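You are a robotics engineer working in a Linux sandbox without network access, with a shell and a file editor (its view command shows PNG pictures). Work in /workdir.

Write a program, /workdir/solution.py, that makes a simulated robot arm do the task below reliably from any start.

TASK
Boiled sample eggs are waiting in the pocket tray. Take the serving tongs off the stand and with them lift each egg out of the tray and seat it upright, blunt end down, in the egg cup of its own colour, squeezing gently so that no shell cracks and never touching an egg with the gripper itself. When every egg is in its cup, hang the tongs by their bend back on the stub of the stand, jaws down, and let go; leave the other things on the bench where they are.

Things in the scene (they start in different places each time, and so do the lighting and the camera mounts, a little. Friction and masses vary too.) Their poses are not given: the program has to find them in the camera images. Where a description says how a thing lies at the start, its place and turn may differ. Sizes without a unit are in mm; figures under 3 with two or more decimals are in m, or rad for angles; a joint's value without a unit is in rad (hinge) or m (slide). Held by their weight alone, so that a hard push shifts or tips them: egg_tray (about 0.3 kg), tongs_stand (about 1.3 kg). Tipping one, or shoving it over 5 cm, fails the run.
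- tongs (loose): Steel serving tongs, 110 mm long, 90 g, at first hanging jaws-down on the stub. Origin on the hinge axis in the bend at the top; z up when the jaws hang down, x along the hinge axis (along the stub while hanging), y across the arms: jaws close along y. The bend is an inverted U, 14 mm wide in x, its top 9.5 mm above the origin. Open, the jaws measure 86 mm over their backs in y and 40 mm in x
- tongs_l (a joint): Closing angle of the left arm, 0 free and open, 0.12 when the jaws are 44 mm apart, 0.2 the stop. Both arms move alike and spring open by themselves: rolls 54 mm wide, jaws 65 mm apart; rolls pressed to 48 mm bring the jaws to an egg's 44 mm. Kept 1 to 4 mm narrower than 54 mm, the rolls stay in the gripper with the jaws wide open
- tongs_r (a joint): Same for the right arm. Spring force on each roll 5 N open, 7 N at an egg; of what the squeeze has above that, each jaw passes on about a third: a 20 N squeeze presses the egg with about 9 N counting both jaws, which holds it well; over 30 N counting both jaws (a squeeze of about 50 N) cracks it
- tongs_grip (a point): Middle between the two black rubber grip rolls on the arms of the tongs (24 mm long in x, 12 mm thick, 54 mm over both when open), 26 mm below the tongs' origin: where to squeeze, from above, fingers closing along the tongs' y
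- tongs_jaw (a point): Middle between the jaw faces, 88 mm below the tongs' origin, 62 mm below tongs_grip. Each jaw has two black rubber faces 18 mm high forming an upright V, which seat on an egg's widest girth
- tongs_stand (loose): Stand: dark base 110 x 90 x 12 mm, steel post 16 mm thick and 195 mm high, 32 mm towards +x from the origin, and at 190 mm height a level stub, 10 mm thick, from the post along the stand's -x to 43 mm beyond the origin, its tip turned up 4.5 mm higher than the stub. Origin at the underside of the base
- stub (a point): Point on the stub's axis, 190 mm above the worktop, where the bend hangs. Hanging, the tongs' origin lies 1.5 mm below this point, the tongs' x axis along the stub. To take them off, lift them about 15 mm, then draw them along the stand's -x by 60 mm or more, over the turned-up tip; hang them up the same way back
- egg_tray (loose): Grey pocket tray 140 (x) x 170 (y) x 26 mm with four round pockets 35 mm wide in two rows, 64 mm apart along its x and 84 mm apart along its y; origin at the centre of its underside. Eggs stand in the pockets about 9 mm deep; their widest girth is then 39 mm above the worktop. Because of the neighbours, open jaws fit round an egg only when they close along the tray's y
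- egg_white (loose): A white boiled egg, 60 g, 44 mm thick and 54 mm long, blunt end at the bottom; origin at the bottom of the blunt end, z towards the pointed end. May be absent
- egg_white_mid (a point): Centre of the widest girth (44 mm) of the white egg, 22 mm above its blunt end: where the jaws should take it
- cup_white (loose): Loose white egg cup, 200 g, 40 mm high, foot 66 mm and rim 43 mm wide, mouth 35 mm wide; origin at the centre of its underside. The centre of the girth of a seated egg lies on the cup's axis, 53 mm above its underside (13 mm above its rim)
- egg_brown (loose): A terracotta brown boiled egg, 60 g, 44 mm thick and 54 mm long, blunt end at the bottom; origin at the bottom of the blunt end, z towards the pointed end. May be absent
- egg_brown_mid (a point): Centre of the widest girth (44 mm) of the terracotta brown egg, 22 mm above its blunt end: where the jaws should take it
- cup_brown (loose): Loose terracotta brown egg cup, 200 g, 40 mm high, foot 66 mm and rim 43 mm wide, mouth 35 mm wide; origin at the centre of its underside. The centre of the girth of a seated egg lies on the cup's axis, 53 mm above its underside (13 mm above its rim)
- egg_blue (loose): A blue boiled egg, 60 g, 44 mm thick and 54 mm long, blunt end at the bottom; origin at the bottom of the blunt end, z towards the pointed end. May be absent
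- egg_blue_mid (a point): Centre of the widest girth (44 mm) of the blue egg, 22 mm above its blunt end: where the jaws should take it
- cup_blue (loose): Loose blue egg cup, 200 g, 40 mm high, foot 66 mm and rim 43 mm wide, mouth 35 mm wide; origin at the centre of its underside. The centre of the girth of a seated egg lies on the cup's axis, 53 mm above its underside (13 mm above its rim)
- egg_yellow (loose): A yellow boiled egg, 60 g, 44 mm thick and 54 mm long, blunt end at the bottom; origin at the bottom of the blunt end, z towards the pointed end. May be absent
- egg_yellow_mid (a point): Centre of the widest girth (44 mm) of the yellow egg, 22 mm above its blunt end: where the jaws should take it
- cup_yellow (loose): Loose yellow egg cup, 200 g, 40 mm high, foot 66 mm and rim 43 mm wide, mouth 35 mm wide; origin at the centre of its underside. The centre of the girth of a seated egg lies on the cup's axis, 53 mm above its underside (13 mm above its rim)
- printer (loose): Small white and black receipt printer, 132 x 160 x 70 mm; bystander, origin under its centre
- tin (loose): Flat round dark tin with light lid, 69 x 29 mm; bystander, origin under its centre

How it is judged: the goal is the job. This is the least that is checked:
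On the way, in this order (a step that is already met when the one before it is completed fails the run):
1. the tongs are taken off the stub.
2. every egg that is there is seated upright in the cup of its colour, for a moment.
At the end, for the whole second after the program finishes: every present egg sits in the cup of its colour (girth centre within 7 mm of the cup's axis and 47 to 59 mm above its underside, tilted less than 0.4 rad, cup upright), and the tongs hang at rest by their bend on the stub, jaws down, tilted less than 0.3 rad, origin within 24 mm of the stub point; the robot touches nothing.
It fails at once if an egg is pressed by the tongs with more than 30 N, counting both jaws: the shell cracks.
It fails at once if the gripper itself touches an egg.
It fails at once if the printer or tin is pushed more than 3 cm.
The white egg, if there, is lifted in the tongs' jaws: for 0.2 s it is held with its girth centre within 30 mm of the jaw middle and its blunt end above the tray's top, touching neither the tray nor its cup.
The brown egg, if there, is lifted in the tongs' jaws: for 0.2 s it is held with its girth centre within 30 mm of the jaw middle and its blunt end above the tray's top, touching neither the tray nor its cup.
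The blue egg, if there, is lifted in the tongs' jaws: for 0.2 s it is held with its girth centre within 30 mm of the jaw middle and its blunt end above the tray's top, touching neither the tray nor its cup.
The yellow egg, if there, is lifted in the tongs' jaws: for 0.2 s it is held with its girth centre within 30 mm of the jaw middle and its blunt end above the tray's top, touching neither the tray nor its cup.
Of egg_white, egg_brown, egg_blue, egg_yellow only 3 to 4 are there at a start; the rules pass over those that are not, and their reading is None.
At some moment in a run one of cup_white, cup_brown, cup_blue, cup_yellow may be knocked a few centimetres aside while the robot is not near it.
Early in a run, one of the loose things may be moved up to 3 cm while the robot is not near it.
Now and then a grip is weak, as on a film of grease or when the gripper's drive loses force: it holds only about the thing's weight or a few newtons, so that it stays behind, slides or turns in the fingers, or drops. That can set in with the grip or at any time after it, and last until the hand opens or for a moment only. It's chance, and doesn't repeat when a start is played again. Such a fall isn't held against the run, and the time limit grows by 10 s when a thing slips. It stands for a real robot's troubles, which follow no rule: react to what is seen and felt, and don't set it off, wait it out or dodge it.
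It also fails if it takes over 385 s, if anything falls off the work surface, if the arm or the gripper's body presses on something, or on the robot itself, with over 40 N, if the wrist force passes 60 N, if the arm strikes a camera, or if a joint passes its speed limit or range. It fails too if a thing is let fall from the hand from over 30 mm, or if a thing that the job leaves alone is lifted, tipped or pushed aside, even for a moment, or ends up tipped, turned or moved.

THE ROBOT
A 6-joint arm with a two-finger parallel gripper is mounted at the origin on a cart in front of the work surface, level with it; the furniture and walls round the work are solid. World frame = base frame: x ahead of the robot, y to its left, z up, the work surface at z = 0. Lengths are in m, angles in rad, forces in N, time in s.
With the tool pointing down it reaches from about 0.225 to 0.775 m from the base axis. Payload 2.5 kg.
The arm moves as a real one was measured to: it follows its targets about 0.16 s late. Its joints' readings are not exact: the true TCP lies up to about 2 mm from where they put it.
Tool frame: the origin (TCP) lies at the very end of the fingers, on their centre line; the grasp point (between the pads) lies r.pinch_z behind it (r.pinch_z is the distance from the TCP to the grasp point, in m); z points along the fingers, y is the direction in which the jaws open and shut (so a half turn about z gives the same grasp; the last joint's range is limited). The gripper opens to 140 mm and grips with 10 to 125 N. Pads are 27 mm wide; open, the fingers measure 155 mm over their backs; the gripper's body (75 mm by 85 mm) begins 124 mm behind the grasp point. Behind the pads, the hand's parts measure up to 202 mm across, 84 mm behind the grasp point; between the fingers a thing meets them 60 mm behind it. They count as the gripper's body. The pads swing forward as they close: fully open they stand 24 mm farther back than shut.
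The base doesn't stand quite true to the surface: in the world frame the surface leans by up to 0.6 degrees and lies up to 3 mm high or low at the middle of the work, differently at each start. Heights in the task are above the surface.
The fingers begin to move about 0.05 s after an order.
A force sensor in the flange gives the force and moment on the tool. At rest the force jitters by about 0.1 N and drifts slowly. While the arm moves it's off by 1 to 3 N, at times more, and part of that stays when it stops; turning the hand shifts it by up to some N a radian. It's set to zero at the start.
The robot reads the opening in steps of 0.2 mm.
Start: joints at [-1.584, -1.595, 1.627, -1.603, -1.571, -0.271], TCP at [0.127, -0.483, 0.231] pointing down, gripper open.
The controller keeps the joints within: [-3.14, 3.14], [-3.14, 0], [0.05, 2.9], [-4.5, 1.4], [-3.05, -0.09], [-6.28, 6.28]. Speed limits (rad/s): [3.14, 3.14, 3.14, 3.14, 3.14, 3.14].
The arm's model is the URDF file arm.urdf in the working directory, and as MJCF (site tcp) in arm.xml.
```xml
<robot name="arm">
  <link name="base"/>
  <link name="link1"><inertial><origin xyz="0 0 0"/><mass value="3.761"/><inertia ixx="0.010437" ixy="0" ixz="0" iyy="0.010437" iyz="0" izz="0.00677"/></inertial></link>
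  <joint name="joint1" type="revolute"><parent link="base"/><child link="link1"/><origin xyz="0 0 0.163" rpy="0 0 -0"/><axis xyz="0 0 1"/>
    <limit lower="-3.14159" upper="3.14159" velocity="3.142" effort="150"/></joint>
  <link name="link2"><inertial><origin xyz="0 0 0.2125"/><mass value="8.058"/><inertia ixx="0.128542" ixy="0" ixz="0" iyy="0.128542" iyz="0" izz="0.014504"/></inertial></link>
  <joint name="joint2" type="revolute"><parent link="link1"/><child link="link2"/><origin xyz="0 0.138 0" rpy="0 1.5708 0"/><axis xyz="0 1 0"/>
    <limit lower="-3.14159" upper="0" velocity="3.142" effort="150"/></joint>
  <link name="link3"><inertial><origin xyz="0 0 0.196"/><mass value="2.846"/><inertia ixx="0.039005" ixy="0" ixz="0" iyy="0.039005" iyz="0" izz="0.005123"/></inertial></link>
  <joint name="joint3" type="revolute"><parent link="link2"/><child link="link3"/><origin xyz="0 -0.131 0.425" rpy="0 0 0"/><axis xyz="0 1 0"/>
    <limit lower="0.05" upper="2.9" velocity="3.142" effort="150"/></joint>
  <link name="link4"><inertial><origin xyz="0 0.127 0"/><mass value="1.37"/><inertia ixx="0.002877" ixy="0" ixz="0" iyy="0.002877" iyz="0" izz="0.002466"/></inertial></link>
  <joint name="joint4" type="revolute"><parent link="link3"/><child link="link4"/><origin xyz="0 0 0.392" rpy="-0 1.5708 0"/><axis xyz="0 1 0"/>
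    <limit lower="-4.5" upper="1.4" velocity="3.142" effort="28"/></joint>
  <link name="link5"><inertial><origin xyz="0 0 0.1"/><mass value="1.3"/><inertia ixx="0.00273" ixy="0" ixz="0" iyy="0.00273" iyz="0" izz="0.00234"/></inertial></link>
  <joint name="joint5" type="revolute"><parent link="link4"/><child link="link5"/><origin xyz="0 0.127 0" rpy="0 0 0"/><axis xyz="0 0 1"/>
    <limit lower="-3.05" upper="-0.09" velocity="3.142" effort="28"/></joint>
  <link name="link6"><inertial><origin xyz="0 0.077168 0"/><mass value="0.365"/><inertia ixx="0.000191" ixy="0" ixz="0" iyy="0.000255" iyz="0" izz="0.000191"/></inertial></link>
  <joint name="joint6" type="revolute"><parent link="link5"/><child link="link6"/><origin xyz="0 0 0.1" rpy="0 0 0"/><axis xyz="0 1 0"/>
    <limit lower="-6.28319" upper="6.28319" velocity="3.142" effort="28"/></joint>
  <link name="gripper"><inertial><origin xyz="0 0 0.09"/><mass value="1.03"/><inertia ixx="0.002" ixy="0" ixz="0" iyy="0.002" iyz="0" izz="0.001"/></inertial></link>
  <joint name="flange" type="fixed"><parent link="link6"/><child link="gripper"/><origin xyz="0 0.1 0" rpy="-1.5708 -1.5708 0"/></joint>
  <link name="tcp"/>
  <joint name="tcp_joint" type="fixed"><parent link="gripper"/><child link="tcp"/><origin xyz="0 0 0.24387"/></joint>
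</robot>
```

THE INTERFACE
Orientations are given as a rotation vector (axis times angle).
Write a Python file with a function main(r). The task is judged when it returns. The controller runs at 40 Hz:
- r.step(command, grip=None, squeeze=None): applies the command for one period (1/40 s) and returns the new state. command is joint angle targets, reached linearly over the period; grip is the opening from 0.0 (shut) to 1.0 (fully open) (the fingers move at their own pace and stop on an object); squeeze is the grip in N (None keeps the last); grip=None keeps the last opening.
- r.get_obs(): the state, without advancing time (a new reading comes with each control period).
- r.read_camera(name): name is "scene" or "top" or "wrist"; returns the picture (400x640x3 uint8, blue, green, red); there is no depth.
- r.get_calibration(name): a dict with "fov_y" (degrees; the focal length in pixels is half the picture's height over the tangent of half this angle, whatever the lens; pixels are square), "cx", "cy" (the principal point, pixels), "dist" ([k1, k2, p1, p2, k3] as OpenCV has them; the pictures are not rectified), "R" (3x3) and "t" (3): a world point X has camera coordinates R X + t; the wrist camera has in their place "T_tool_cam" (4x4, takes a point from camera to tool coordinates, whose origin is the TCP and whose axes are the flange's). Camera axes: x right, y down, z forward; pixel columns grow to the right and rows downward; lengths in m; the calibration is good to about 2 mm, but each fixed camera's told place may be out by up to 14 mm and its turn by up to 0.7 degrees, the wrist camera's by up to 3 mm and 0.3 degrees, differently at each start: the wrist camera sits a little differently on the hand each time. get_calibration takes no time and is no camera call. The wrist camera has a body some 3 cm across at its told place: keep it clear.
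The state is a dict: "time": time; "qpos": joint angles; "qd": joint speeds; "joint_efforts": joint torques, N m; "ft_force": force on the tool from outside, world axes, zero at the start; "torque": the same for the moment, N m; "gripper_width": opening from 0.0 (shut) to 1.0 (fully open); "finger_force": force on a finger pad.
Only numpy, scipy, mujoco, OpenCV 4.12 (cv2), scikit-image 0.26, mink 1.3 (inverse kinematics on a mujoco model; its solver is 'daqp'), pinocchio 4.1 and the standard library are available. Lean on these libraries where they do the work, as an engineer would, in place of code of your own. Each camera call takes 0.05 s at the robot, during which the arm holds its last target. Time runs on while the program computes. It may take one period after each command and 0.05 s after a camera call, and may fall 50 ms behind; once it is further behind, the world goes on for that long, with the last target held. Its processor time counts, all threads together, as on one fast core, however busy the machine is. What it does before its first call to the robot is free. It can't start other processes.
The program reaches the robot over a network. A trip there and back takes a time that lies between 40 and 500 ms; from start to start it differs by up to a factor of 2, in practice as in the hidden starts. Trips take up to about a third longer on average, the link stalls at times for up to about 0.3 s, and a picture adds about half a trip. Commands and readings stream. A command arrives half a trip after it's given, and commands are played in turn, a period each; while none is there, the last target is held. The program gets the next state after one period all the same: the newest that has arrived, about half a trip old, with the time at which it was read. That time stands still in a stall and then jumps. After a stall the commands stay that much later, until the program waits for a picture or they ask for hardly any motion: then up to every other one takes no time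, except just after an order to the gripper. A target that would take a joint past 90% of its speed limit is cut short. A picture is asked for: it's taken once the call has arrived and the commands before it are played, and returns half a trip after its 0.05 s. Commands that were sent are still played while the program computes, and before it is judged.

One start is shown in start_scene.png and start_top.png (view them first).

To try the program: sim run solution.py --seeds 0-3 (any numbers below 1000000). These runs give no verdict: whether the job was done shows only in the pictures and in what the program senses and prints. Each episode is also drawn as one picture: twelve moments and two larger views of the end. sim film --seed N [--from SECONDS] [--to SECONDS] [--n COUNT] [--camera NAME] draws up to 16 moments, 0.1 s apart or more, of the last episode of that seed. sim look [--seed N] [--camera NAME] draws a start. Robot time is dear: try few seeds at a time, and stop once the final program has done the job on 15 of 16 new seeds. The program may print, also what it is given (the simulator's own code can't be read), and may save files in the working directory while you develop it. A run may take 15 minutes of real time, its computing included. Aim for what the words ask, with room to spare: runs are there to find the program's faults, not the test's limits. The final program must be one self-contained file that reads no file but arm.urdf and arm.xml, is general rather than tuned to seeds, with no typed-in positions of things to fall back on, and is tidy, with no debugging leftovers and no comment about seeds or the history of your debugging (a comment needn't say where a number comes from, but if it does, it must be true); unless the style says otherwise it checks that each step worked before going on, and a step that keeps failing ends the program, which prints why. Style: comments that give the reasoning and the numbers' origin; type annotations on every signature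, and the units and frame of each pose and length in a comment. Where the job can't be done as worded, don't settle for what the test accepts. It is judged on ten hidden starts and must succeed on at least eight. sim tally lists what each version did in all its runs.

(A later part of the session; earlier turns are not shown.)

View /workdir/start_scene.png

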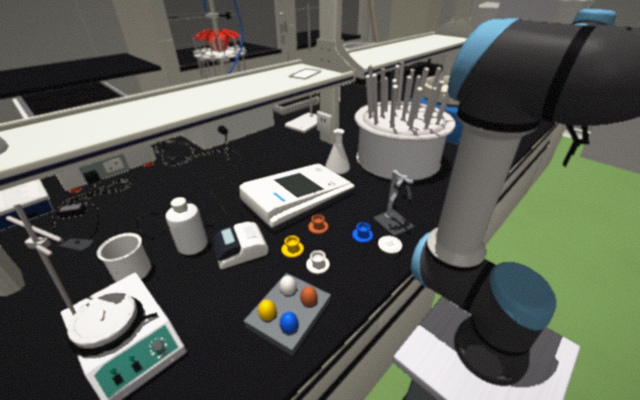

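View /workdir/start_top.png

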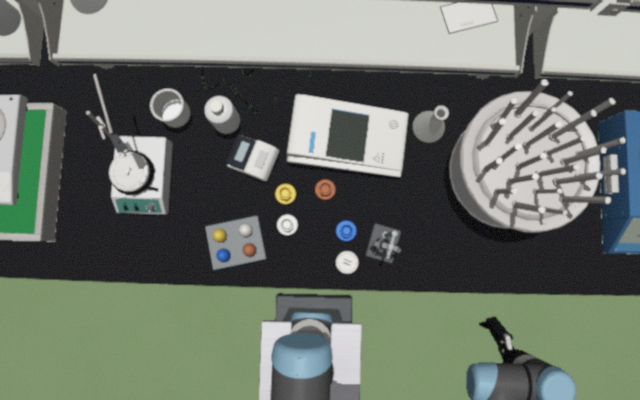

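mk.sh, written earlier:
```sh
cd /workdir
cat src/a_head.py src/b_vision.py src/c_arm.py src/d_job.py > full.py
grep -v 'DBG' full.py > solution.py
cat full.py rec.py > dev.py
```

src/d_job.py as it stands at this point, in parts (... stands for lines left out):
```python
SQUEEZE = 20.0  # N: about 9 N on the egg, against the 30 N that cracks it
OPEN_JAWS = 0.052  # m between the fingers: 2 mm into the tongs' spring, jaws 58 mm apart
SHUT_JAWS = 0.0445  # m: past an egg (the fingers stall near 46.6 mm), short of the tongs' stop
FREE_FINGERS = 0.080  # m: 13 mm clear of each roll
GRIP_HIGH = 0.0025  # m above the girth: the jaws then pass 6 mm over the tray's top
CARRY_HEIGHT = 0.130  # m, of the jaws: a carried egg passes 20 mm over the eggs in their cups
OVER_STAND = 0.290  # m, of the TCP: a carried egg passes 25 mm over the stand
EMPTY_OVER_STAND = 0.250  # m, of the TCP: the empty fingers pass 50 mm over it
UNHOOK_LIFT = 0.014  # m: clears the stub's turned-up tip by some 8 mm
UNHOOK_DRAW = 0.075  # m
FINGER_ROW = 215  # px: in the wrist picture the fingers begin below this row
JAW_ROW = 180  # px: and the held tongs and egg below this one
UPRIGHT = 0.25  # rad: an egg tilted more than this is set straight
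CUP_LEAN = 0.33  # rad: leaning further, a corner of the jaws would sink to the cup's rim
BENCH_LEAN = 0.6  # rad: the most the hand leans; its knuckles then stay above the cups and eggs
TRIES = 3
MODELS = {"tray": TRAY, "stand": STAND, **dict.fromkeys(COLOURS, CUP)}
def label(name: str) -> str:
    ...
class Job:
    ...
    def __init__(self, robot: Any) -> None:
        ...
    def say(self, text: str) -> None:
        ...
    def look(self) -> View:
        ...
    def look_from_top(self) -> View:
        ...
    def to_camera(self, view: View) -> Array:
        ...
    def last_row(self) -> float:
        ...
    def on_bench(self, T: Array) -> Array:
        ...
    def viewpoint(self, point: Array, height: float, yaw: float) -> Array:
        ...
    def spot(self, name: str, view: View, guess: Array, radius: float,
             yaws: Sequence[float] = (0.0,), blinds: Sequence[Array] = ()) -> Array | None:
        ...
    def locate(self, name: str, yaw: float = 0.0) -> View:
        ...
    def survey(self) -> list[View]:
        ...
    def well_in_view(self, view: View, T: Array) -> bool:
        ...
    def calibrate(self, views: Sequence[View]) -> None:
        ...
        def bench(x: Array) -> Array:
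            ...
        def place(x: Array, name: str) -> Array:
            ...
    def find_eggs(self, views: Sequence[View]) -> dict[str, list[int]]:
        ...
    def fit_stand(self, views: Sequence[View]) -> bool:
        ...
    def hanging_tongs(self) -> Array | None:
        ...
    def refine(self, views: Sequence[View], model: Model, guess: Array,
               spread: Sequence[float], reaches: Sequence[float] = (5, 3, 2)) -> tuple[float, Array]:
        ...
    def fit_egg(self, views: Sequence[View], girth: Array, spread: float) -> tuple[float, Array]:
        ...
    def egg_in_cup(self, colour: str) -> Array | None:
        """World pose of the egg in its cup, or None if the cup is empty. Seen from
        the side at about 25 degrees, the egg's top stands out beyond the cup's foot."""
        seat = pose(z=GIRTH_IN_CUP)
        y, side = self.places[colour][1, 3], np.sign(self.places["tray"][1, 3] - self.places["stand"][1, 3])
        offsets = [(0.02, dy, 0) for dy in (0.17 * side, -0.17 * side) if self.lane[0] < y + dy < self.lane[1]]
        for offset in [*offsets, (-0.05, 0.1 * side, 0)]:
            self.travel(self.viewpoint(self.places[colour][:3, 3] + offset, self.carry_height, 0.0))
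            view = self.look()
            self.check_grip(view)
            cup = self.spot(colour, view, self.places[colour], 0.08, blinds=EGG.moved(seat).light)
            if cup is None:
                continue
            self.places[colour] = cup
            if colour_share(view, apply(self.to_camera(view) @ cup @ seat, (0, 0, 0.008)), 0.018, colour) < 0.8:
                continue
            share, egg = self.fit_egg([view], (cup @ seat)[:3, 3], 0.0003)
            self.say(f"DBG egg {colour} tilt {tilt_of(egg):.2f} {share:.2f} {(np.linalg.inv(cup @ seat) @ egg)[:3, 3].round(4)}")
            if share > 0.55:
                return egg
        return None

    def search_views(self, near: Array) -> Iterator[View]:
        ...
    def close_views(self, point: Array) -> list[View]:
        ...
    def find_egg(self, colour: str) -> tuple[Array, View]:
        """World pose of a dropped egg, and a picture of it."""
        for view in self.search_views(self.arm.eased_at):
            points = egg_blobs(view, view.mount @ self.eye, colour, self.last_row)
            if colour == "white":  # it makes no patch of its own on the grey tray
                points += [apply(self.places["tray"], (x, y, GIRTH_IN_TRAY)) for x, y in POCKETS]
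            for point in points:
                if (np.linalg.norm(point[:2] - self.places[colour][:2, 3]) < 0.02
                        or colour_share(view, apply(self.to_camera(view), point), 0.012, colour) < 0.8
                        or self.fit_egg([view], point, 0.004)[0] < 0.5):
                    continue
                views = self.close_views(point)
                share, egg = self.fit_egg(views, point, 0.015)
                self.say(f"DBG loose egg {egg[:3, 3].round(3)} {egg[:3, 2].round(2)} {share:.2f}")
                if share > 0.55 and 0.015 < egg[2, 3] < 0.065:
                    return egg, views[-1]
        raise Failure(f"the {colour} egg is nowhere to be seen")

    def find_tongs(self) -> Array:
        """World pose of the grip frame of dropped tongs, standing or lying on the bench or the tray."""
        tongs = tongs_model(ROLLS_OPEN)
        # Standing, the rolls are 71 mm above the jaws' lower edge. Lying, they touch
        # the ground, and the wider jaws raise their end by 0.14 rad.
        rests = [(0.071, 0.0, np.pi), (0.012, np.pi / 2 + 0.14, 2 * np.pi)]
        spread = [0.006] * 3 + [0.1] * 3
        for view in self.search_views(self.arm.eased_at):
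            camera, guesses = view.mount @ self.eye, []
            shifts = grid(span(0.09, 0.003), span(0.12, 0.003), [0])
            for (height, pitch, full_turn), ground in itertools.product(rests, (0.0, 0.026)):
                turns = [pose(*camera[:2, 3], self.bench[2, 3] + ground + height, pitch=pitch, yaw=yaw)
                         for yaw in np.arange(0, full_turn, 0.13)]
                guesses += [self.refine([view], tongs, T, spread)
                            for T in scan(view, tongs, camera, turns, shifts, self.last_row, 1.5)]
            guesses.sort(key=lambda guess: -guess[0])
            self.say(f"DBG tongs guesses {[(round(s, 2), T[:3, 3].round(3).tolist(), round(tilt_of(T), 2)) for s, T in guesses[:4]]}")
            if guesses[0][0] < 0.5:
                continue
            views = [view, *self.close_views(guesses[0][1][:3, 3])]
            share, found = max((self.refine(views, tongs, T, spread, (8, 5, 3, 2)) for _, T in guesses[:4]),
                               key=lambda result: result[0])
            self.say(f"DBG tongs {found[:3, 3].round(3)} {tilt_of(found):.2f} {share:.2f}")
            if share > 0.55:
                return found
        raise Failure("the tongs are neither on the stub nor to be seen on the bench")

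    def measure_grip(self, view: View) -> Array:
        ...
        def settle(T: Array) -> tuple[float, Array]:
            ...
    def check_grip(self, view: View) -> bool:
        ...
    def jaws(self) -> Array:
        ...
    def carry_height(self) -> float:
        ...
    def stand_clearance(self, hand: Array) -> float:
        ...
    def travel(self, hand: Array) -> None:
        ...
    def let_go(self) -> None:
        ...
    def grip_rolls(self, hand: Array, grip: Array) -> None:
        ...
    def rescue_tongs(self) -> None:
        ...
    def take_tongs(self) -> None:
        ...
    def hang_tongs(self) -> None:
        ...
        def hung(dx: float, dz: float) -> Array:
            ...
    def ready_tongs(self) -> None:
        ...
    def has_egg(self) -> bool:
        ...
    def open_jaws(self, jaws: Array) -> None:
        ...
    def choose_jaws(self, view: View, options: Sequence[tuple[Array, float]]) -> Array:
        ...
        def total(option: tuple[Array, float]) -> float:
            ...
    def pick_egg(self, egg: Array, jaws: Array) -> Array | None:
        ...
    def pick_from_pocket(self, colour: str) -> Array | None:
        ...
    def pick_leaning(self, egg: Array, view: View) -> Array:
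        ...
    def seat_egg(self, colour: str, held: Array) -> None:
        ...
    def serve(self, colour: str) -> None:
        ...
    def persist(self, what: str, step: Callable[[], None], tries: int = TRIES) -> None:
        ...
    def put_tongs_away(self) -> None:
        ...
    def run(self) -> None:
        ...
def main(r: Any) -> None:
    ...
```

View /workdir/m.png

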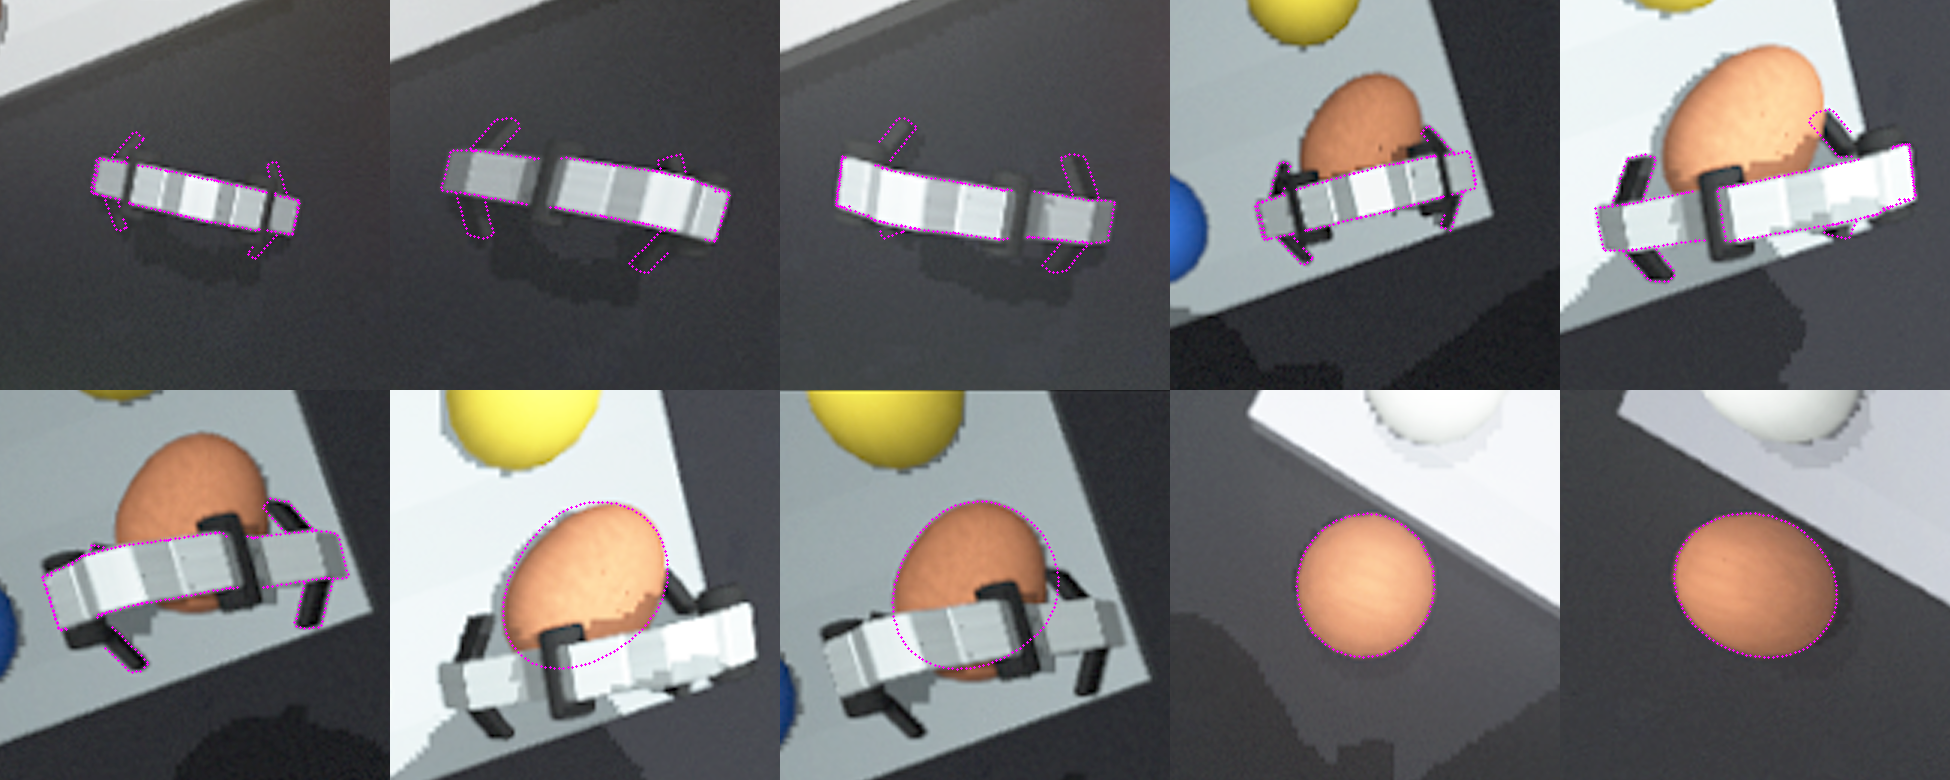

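```bash
cd /workdir; sed -i 's/self.fit_egg(\[view\], point, 0.004)\[0\] < 0.5/self.fit_egg([view], point, 0.004)[0] < 0.4/; s/if share > 0.55 and 0.015 < egg/if share > 0.45 and 0.015 < egg/' src/d_job.py
python - <<'E'
s=open('/workdir/src/d_job.py').read()
s=s.replace("            if share > 0.55:\n                return found","            if share > 0.6:\n                return found")
open('/workdir/src/d_job.py','w').write(s)
E
cat > inj.py <<'E'

# development only: faults put in on purpose
_st=dict(n=0,on=0,done=False)
_step=Arm.step
def _s(self):
    p=self.target[:3,3]; egg=self.state['finger_force']>15; S=_st
    go=self.holding and p[2]>.16 and p[0]>.41 and -.08<p[1]<.2 and self.state['time']>45
    if not S['done'] and go and egg==(MODE in('both','egg','drive','eggslide')) and MODE!='lie': S['done']=True; S['on']=dict(tongs=20,both=20,egg=20,slide=SL,drive=9999,eggslide=SL)[MODE]; print('INJECT',MODE,round(self.state['time'],1),p.round(3))
    if S['on']:
        S['on']-=1; r=self.robot
        if MODE=='drive' and self.opening>.056: S['on']=0
        class W:
            def step(s,q,grip,squeeze): return r.step(q,grip=grip if MODE=='drive' else dict(egg=.053,slide=.0545).get(MODE,.057)/.14,squeeze=3 if MODE=='drive' else squeeze)
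        self.robot=W()
        try: _step(self)
        finally: self.robot=r
    else: _step(self)
Arm.step=_s
if MODE=='lie':
    _pp=Job.pick_from_pocket
    def pp(self,c):
        if not _st['done']:
            _st['done']=True
            P=grid(np.arange(.36,.56,.01),np.arange(-.15,.2,.01)); O=np.array([T[:2,3] for T in self.places.values()]+[[.36,.03]])
            p=P[(np.linalg.norm(P[:,None]-O,axis=2)-[.03 if k in('tray','stand') else 0 for k in [*self.places,0]]).min(1).argmax()]; print('INJECT lie',p)
            self.travel(pose(*p,.18)); self.arm.move(pose(*p,.075,pitch=.7,yaw=YAW)); self.arm.set_opening(.06); self.arm.wait(1)
        return _pp(self,c)
    Job.pick_from_pocket=pp
E
cat > mi.sh <<'E'
# mi.sh mode seed [yaw] [slide steps]
(cat full.py; echo "MODE='$1'; YAW=${3:-0}; SL=${4:-2}"; cat inj.py rec.py) > inj_$1_$2.py; sim run inj_$1_$2.py --seeds $2 > o_$1_$2.txt 2>&1
E
sh mk.sh; sh mi.sh tongs 11 & sh mi.sh lie 15 0.5 & sh mi.sh egg 16 & sh mi.sh drive 17 & wait; for f in o_tongs_11 o_lie_15 o_egg_16 o_drive_17; do grep -v "DBG grip.*0\.[789]. n=1\|DBG foot 1\|calib\|DBG closed 46" $f.txt; done
```

```text
seed 11: ran (116.17 s, 34.38 s of it while the program computed)
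  peaks (forces smoothed over 0.04 s; joint_speed as a share of its limit): {'wrist_N': 2.51, 'joint_speed': 0.68}
  printed:
     1.   0.8  1.   1.   1.   1.   1.   1.   1.  ]
      32.8 s  DBG stand [ 0.1 -0.3 -2.3  0.  -1.4 -1.2] [0.96 0.98]
      32.8 s  DBG hanging [0.0001 0.0002 0.0003] 0.011 0.87
      32.8 s  DBG hanging [0.0001 0.0002 0.0003] 0.011 0.87
      46.9 s  tongs taken
    INJECT tongs 49.5 [ 0.471 -0.079  0.29 ]
      50.4 s  serving the brown egg: the tongs left the fingers
      59.2 s  DBG stand [ 0.1 -0.2 -0.1  0.1 -0.5 -0.2] [0.96 0.99]
      59.2 s  DBG hanging [-0.0257 -0.0005 -0.    ] 0.094 0.17
      59.2 s  DBG hanging [-0.0159  0.0015 -0.0002] 0.054 0.21
      62.7 s  DBG tongs guesses [(0.36, [0.521, -0.139, 0.097], 0.01), (0.35, [0.518, -0.147, 0.059], 0.11), (0.28, [0.471, -0.041, 0.092], 0.12), (0.26, [0.565, 0.007, 0.035], 1.87)]
      69.5 s  DBG tongs guesses [(0.35, [0.505, -0.139, 0.092], 0.06), (0.31, [0.465, -0.028, 0.092], 0.08), (0.3, [0.398, 0.026, 0.062], 0.08), (0.29, [0.508, -0.139, 0.012], 1.63)]
      76.6 s  DBG tongs guesses [(0.38, [0.527, -0.154, 0.063], 0.08), (0.37, [0.531, -0.148, 0.093], 0.04), (0.35, [0.577, -0.118, 0.059], 0.07), (0.34, [0.55, -0.14, 0.069], 0.09)]
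      84.4 s  DBG tongs guesses [(0.43, [0.339, -0.352, 0.03], 1.58), (0.37, [0.36, -0.387, 0.005], 1.51), (0.34, [0.361, -0.381, 0.036], 1.73), (0.31, [0.515, -0.164, 0.09], 0.08)]
      92.6 s  DBG tongs guesses [(0.37, [0.4, 0.174, 0.093], 0.03), (0.33, [0.401, 0.171, 0.062], 0.02), (0.28, [0.395, 0.022, 0.09], 0.08), (0.28, [0.411, 0.204, 0.014], 1.75)]
     101.4 s  DBG tongs guesses [(0.49, [0.634, -0.234, 0.108], 0.05), (0.33, [0.633, -0.25, 0.075], 0.13), (0.32, [0.526, -0.161, 0.09], 0.04), (0.32, [0.609, -0.392, 0.065], 0.06)]
     110.0 s  DBG tongs guesses [(0.4, [0.606, 0.186, 0.093], 0.08), (0.36, [0.636, 0.207, 0.096], 0.15), (0.33, [0.598, 0.209, 0.069], 0.03), (0.3, [0.637, 0.036, 0.003], 1.64)]
     110.0 s  stopped: the tongs are neither on the stub nor to be seen on the bench
    saved 21059_22252
seed 11 drawn, picture: /workdir/pics/film_19_11.png
1 run
seed 15: ran (247.65 s, 11.76 s of it while the program computed)
  peaks (forces smoothed over 0.04 s; joint_speed as a share of its limit): {'wrist_N': 5.54, 'joint_speed': 0.64}
  printed:
     0.97 0.99 1.   0.96 1.  ]
      28.7 s  DBG stand [ 0.  -0.  -2.4  0.5 -1.  -0.9] [0.96 0.87]
      28.7 s  DBG hanging [-0.0001  0.0006  0.0013] 0.007 0.86
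      28.7 s  DBG hanging [-0.0001  0.0006  0.0013] 0.007 0.86
      40.3 s  tongs taken
    INJECT lie [ 0.5  -0.01]
      46.4 s  serving the brown egg: the tongs left the fingers
      53.2 s  DBG stand [ 0.   0.  -0.   0.5  0.2 -1.5] [0.95 0.92]
      53.2 s  DBG hanging [ 0.018  -0.0012  0.0003] 0.039 0.10
      53.2 s  DBG hanging [-0.0157 -0.0025 -0.0003] 0.031 0.13
      56.1 s  DBG tongs guesses [(0.58, [0.568, 0.02, 0.026], 1.57), (0.57, [0.571, 0.021, 0.022], 1.47), (0.42, [0.528, -0.13, 0.094], 0.05), (0.33, [0.556, 0.03, 0.094], 0.04)]
      64.8 s  DBG tongs [0.571 0.022 0.024] 1.50 0.44
      66.9 s  DBG tongs guesses [(0.69, [0.57, 0.021, 0.014], 1.63), (0.61, [0.57, 0.021, 0.028], 1.66), (0.41, [0.502, 0.086, 0.101], 0.02), (0.33, [0.524, 0.024, 0.036], 1.71)]
      76.0 s  DBG tongs [0.57  0.021 0.014] 1.69 0.65
      84.5 s  DBG grip w=52.2 [3.3 0.2 4. ] pitch 1.086 0.53 n=8
      87.5 s  dropped tongs picked up
      93.8 s  DBG stand [-0.1  0.1 -0.  -1.  -0.4 -0.2] [0.97]
     101.4 s  DBG hang touch 1.4
     103.7 s  tongs let go on the stub
     107.9 s  DBG stand [ 0.  -0.1  0.1  0.2  0.2 -1.7] [0.93 0.9 ]
     107.9 s  DBG hanging [-0.0051  0.0006  0.0012] 0.009 0.87
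     107.9 s  DBG hanging [-0.0051  0.0006  0.0012] 0.009 0.85
     119.5 s  tongs taken
     142.3 s  DBG seat yaw -0.00 touch 2.7
     147.4 s  DBG egg brown tilt 0.07 0.97 [ 0.0002 -0.0004 -0.0002]
     147.4 s  the brown egg sits in its cup, tilted 0.07 rad
     157.4 s  DBG grip w=46.5 [-0.2  0.3 16.4] pitch -0.003 0.69 n=1
     161.8 s  the blue cup has moved 73 mm
     169.5 s  DBG seat yaw -0.00 touch 1.8
     174.5 s  DBG egg blue tilt 0.03 0.98 [ 0.0002  0.0002 -0.0001]
     174.5 s  the blue egg sits in its cup, tilted 0.03 rad
     193.4 s  DBG seat yaw -0.00 touch 2.0
     198.6 s  DBG egg yellow tilt 0.01 0.99 [ 0.0001  0.0003 -0.0001]
     198.6 s  the yellow egg sits in its cup, tilted 0.01 rad
     217.3 s  DBG seat yaw -0.00 touch 1.3
     222.3 s  DBG egg white tilt 0.02 0.98 [ 0.0002  0.0004 -0.0002]
     222.3 s  the white egg sits in its cup, tilted 0.02 rad
     224.3 s  DBG egg brown tilt 0.08 0.97 [ 0.0002 -0.0004 -0.0002]
     224.3 s  the brown egg sits in its cup, tilted 0.08 rad
     226.1 s  DBG egg blue tilt 0.03 0.98 [ 0.0002  0.0002 -0.0001]
     226.1 s  the blue egg sits in its cup, tilted 0.03 rad
     228.7 s  DBG egg yellow tilt 0.01 0.99 [ 0.0001  0.0002 -0.0001]
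     228.7 s  the yellow egg sits in its cup, tilted 0.01 rad
     233.6 s  DBG stand [ 0.1 -0.  -0.  -0.6  0.2  0.4] [0.97]
     240.3 s  DBG hang touch 0.7
     242.6 s  tongs let go on the stub
     246.1 s  DBG stand [ 0.1 -0.1 -0.1  0.8 -0.4 -1.5] [0.95 0.89]
     246.1 s  DBG hanging [-0.      0.0006  0.0017] 0.013 0.86
     246.1 s  DBG hanging [-0.      0.0006  0.0017] 0.013 0.86
     246.1 s  done: the eggs are in their cups and the tongs hang on the stub
    saved 21059_22420
seed 15 drawn, picture: /workdir/pics/film_22_15.png
1 run
seed 16: ran (210.25 s, 2.14 s of it while the program computed)
  peaks (forces smoothed over 0.04 s; joint_speed as a share of its limit): {'wrist_N': 5.5, 'joint_speed': 0.67}
  printed:
     1.   1.   1.   0.8  1.   1.  ]
      26.3 s  DBG stand [ 0.1  0.  -2.1  0.3 -2.   0.1] [0.94 0.85]
      26.3 s  DBG hanging [-0.0001  0.0003  0.0007] 0.010 0.83
      26.3 s  DBG hanging [-0.0001  0.0003  0.0007] 0.010 0.83
      37.6 s  tongs taken
    INJECT egg 51.0 [0.449 0.199 0.176]
      52.5 s  DBG grip w=44.8 [-3.8  1.2 10.3] pitch 0.001 0.59 n=8
      52.5 s  the tongs have slipped by 7 mm
      55.5 s  DBG grip w=44.8 [-3.8  1.3 10.6] pitch 0.004 0.67 n=1
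      57.5 s  serving the brown egg: the egg fell out of the jaws
      60.8 s  DBG stand [ 0.1  0.  -0.  -0.5  0.  -0.2] [0.97]
      67.8 s  DBG hang touch -0.4
      70.0 s  tongs let go on the stub
      73.6 s  DBG stand [ 0.1 -0.  -0.2  0.5 -0.1 -0.4] [0.96 0.86]
      73.6 s  DBG hanging [0.0005 0.0004 0.0007] 0.010 0.81
      73.6 s  DBG hanging [0.0005 0.0004 0.0007] 0.010 0.81
      84.9 s  tongs taken
      93.8 s  DBG loose egg [0.44  0.195 0.023] [ 0.01 -0.07  1.  ] 1.00
      96.8 s  DBG grip w=52.2 [-0.   0.2 16.9] pitch -0.001 0.69 n=1
     110.8 s  DBG seat yaw -0.00 touch -0.0
     115.7 s  DBG egg brown tilt 0.03 0.93 [ 0.0003  0.0006 -0.0003]
     115.7 s  the brown egg sits in its cup, tilted 0.03 rad
     133.7 s  DBG seat yaw -0.00 touch 0.7
     138.5 s  DBG egg blue tilt 0.03 0.92 [ 0.0001  0.0006 -0.0003]
     138.5 s  the blue egg sits in its cup, tilted 0.03 rad
     147.5 s  DBG grip w=46.5 [-0.5  0.4 16.1] pitch -0.007 0.69 n=1
     156.6 s  DBG seat yaw -0.00 touch 1.0
     161.6 s  DBG grip w=52.0 [-0.1  0.2 16.7] pitch -0.002 0.67 n=1
     161.6 s  DBG egg yellow tilt 0.02 0.97 [ 0.      0.0005 -0.0002]
     161.6 s  the yellow egg sits in its cup, tilted 0.02 rad
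     170.4 s  DBG grip w=46.5 [-0.5  0.4 16.2] pitch -0.006 0.68 n=1
     181.0 s  DBG seat yaw -0.00 touch 0.1
     185.9 s  DBG egg white tilt 0.03 0.97 [ 0.0001  0.0005 -0.0003]
     185.9 s  the white egg sits in its cup, tilted 0.03 rad
     188.2 s  DBG egg brown tilt 0.02 0.92 [ 0.0002  0.0006 -0.0003]
     188.2 s  the brown egg sits in its cup, tilted 0.02 rad
     190.3 s  DBG egg blue tilt 0.02 0.93 [ 0.0001  0.0005 -0.0002]
     190.3 s  the blue egg sits in its cup, tilted 0.02 rad
     192.2 s  DBG grip w=52.0 [-0.1  0.2 16.7] pitch -0.002 0.66 n=1
     192.2 s  DBG egg yellow tilt 0.02 0.98 [ 0.      0.0004 -0.0002]
     192.2 s  the yellow egg sits in its cup, tilted 0.02 rad
     196.0 s  DBG stand [ 0.2  0.  -0.  -0.4 -0.2 -0.3] [0.97]
     202.5 s  DBG hang touch 0.8
     204.9 s  tongs let go on the stub
     208.7 s  DBG stand [ 0.1 -0.1  0.1  0.3  0.  -0.6] [0.95 0.85]
     208.7 s  DBG hanging [-0.0001  0.0004  0.001 ] 0.005 0.83
     208.7 s  DBG hanging [-0.0001  0.0004  0.001 ] 0.005 0.83
     208.7 s  done: the eggs are in their cups and the tongs hang on the stub
    saved 21059_22364
seed 16 drawn, picture: /workdir/pics/film_20_16.png
1 run
seed 17: ran (195.38 s, 2.04 s of it while the program computed)
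  peaks (forces smoothed over 0.04 s; joint_speed as a share of its limit): {'wrist_N': 5.67, 'joint_speed': 0.6}
  printed:
     1.   1.   1.   0.98 1.   1.   1.  ]
      30.0 s  DBG stand [ 0.2  0.  -2.1  1.1 -3.2  1.1] [0.93 0.95]
      30.0 s  DBG hanging [-0.      0.0005  0.0012] 0.003 0.88
      30.0 s  DBG hanging [-0.      0.0005  0.0012] 0.003 0.88
      42.2 s  tongs taken
    INJECT drive 57.9 [0.493 0.195 0.176]
      61.2 s  the blue cup has moved 61 mm
      69.5 s  DBG seat yaw -0.00 touch 1.3
      74.9 s  DBG egg blue tilt 0.03 0.98 [ 0.0001  0.0003 -0.0002]
      74.9 s  the blue egg sits in its cup, tilted 0.03 rad
      84.5 s  DBG closed 47.2 10.1
      87.0 s  serving the yellow egg: the grip is too weak to lift the egg
      93.0 s  DBG stand [ 0.2  0.1 -0.  -0.2 -0.1 -1.9] [0.98]
     100.2 s  DBG hang touch 0.4
     102.6 s  tongs let go on the stub
     106.5 s  DBG stand [ 0.2 -0.1 -0.1 -0.2 -0.4  1.3] [0.96 0.95]
     106.5 s  DBG hanging [-0.0001  0.0004  0.0013] 0.006 0.89
     106.5 s  DBG hanging [-0.0001  0.0004  0.0013] 0.006 0.89
     118.6 s  tongs taken
     143.1 s  DBG seat yaw -0.00 touch 1.8
     148.5 s  DBG egg yellow tilt 0.00 0.98 [ 0.      0.0001 -0.0001]
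     148.5 s  the yellow egg sits in its cup, tilted 0.00 rad
     167.0 s  DBG seat yaw -0.00 touch 2.6
     172.2 s  DBG egg white tilt 0.04 0.88 [ 0.0001  0.     -0.    ]
     172.2 s  the white egg sits in its cup, tilted 0.04 rad
     174.1 s  DBG egg blue tilt 0.03 0.94 [ 0.0001  0.0003 -0.0002]
     174.1 s  the blue egg sits in its cup, tilted 0.03 rad
     176.3 s  DBG egg yellow tilt 0.01 0.97 [-0.  0. -0.]
     176.3 s  the yellow egg sits in its cup, tilted 0.01 rad
     180.4 s  DBG stand [ 0.2  0.1 -0.   0.1  0.1 -1.5] [0.98]
     187.4 s  DBG hang touch 0.3
     189.8 s  tongs let go on the stub
     193.8 s  DBG stand [ 0.2 -0.1  0.  -0.  -0.2  1.9] [0.96 0.95]
     193.8 s  DBG hanging [-0.      0.0004  0.0012] 0.006 0.89
     193.8 s  DBG hanging [-0.      0.0004  0.0012] 0.006 0.89
     193.8 s  done: the eggs are in their cups and the tongs hang on the stub
    saved 21059_22321
seed 17 drawn, picture: /workdir/pics/film_21_17.png
1 run
```

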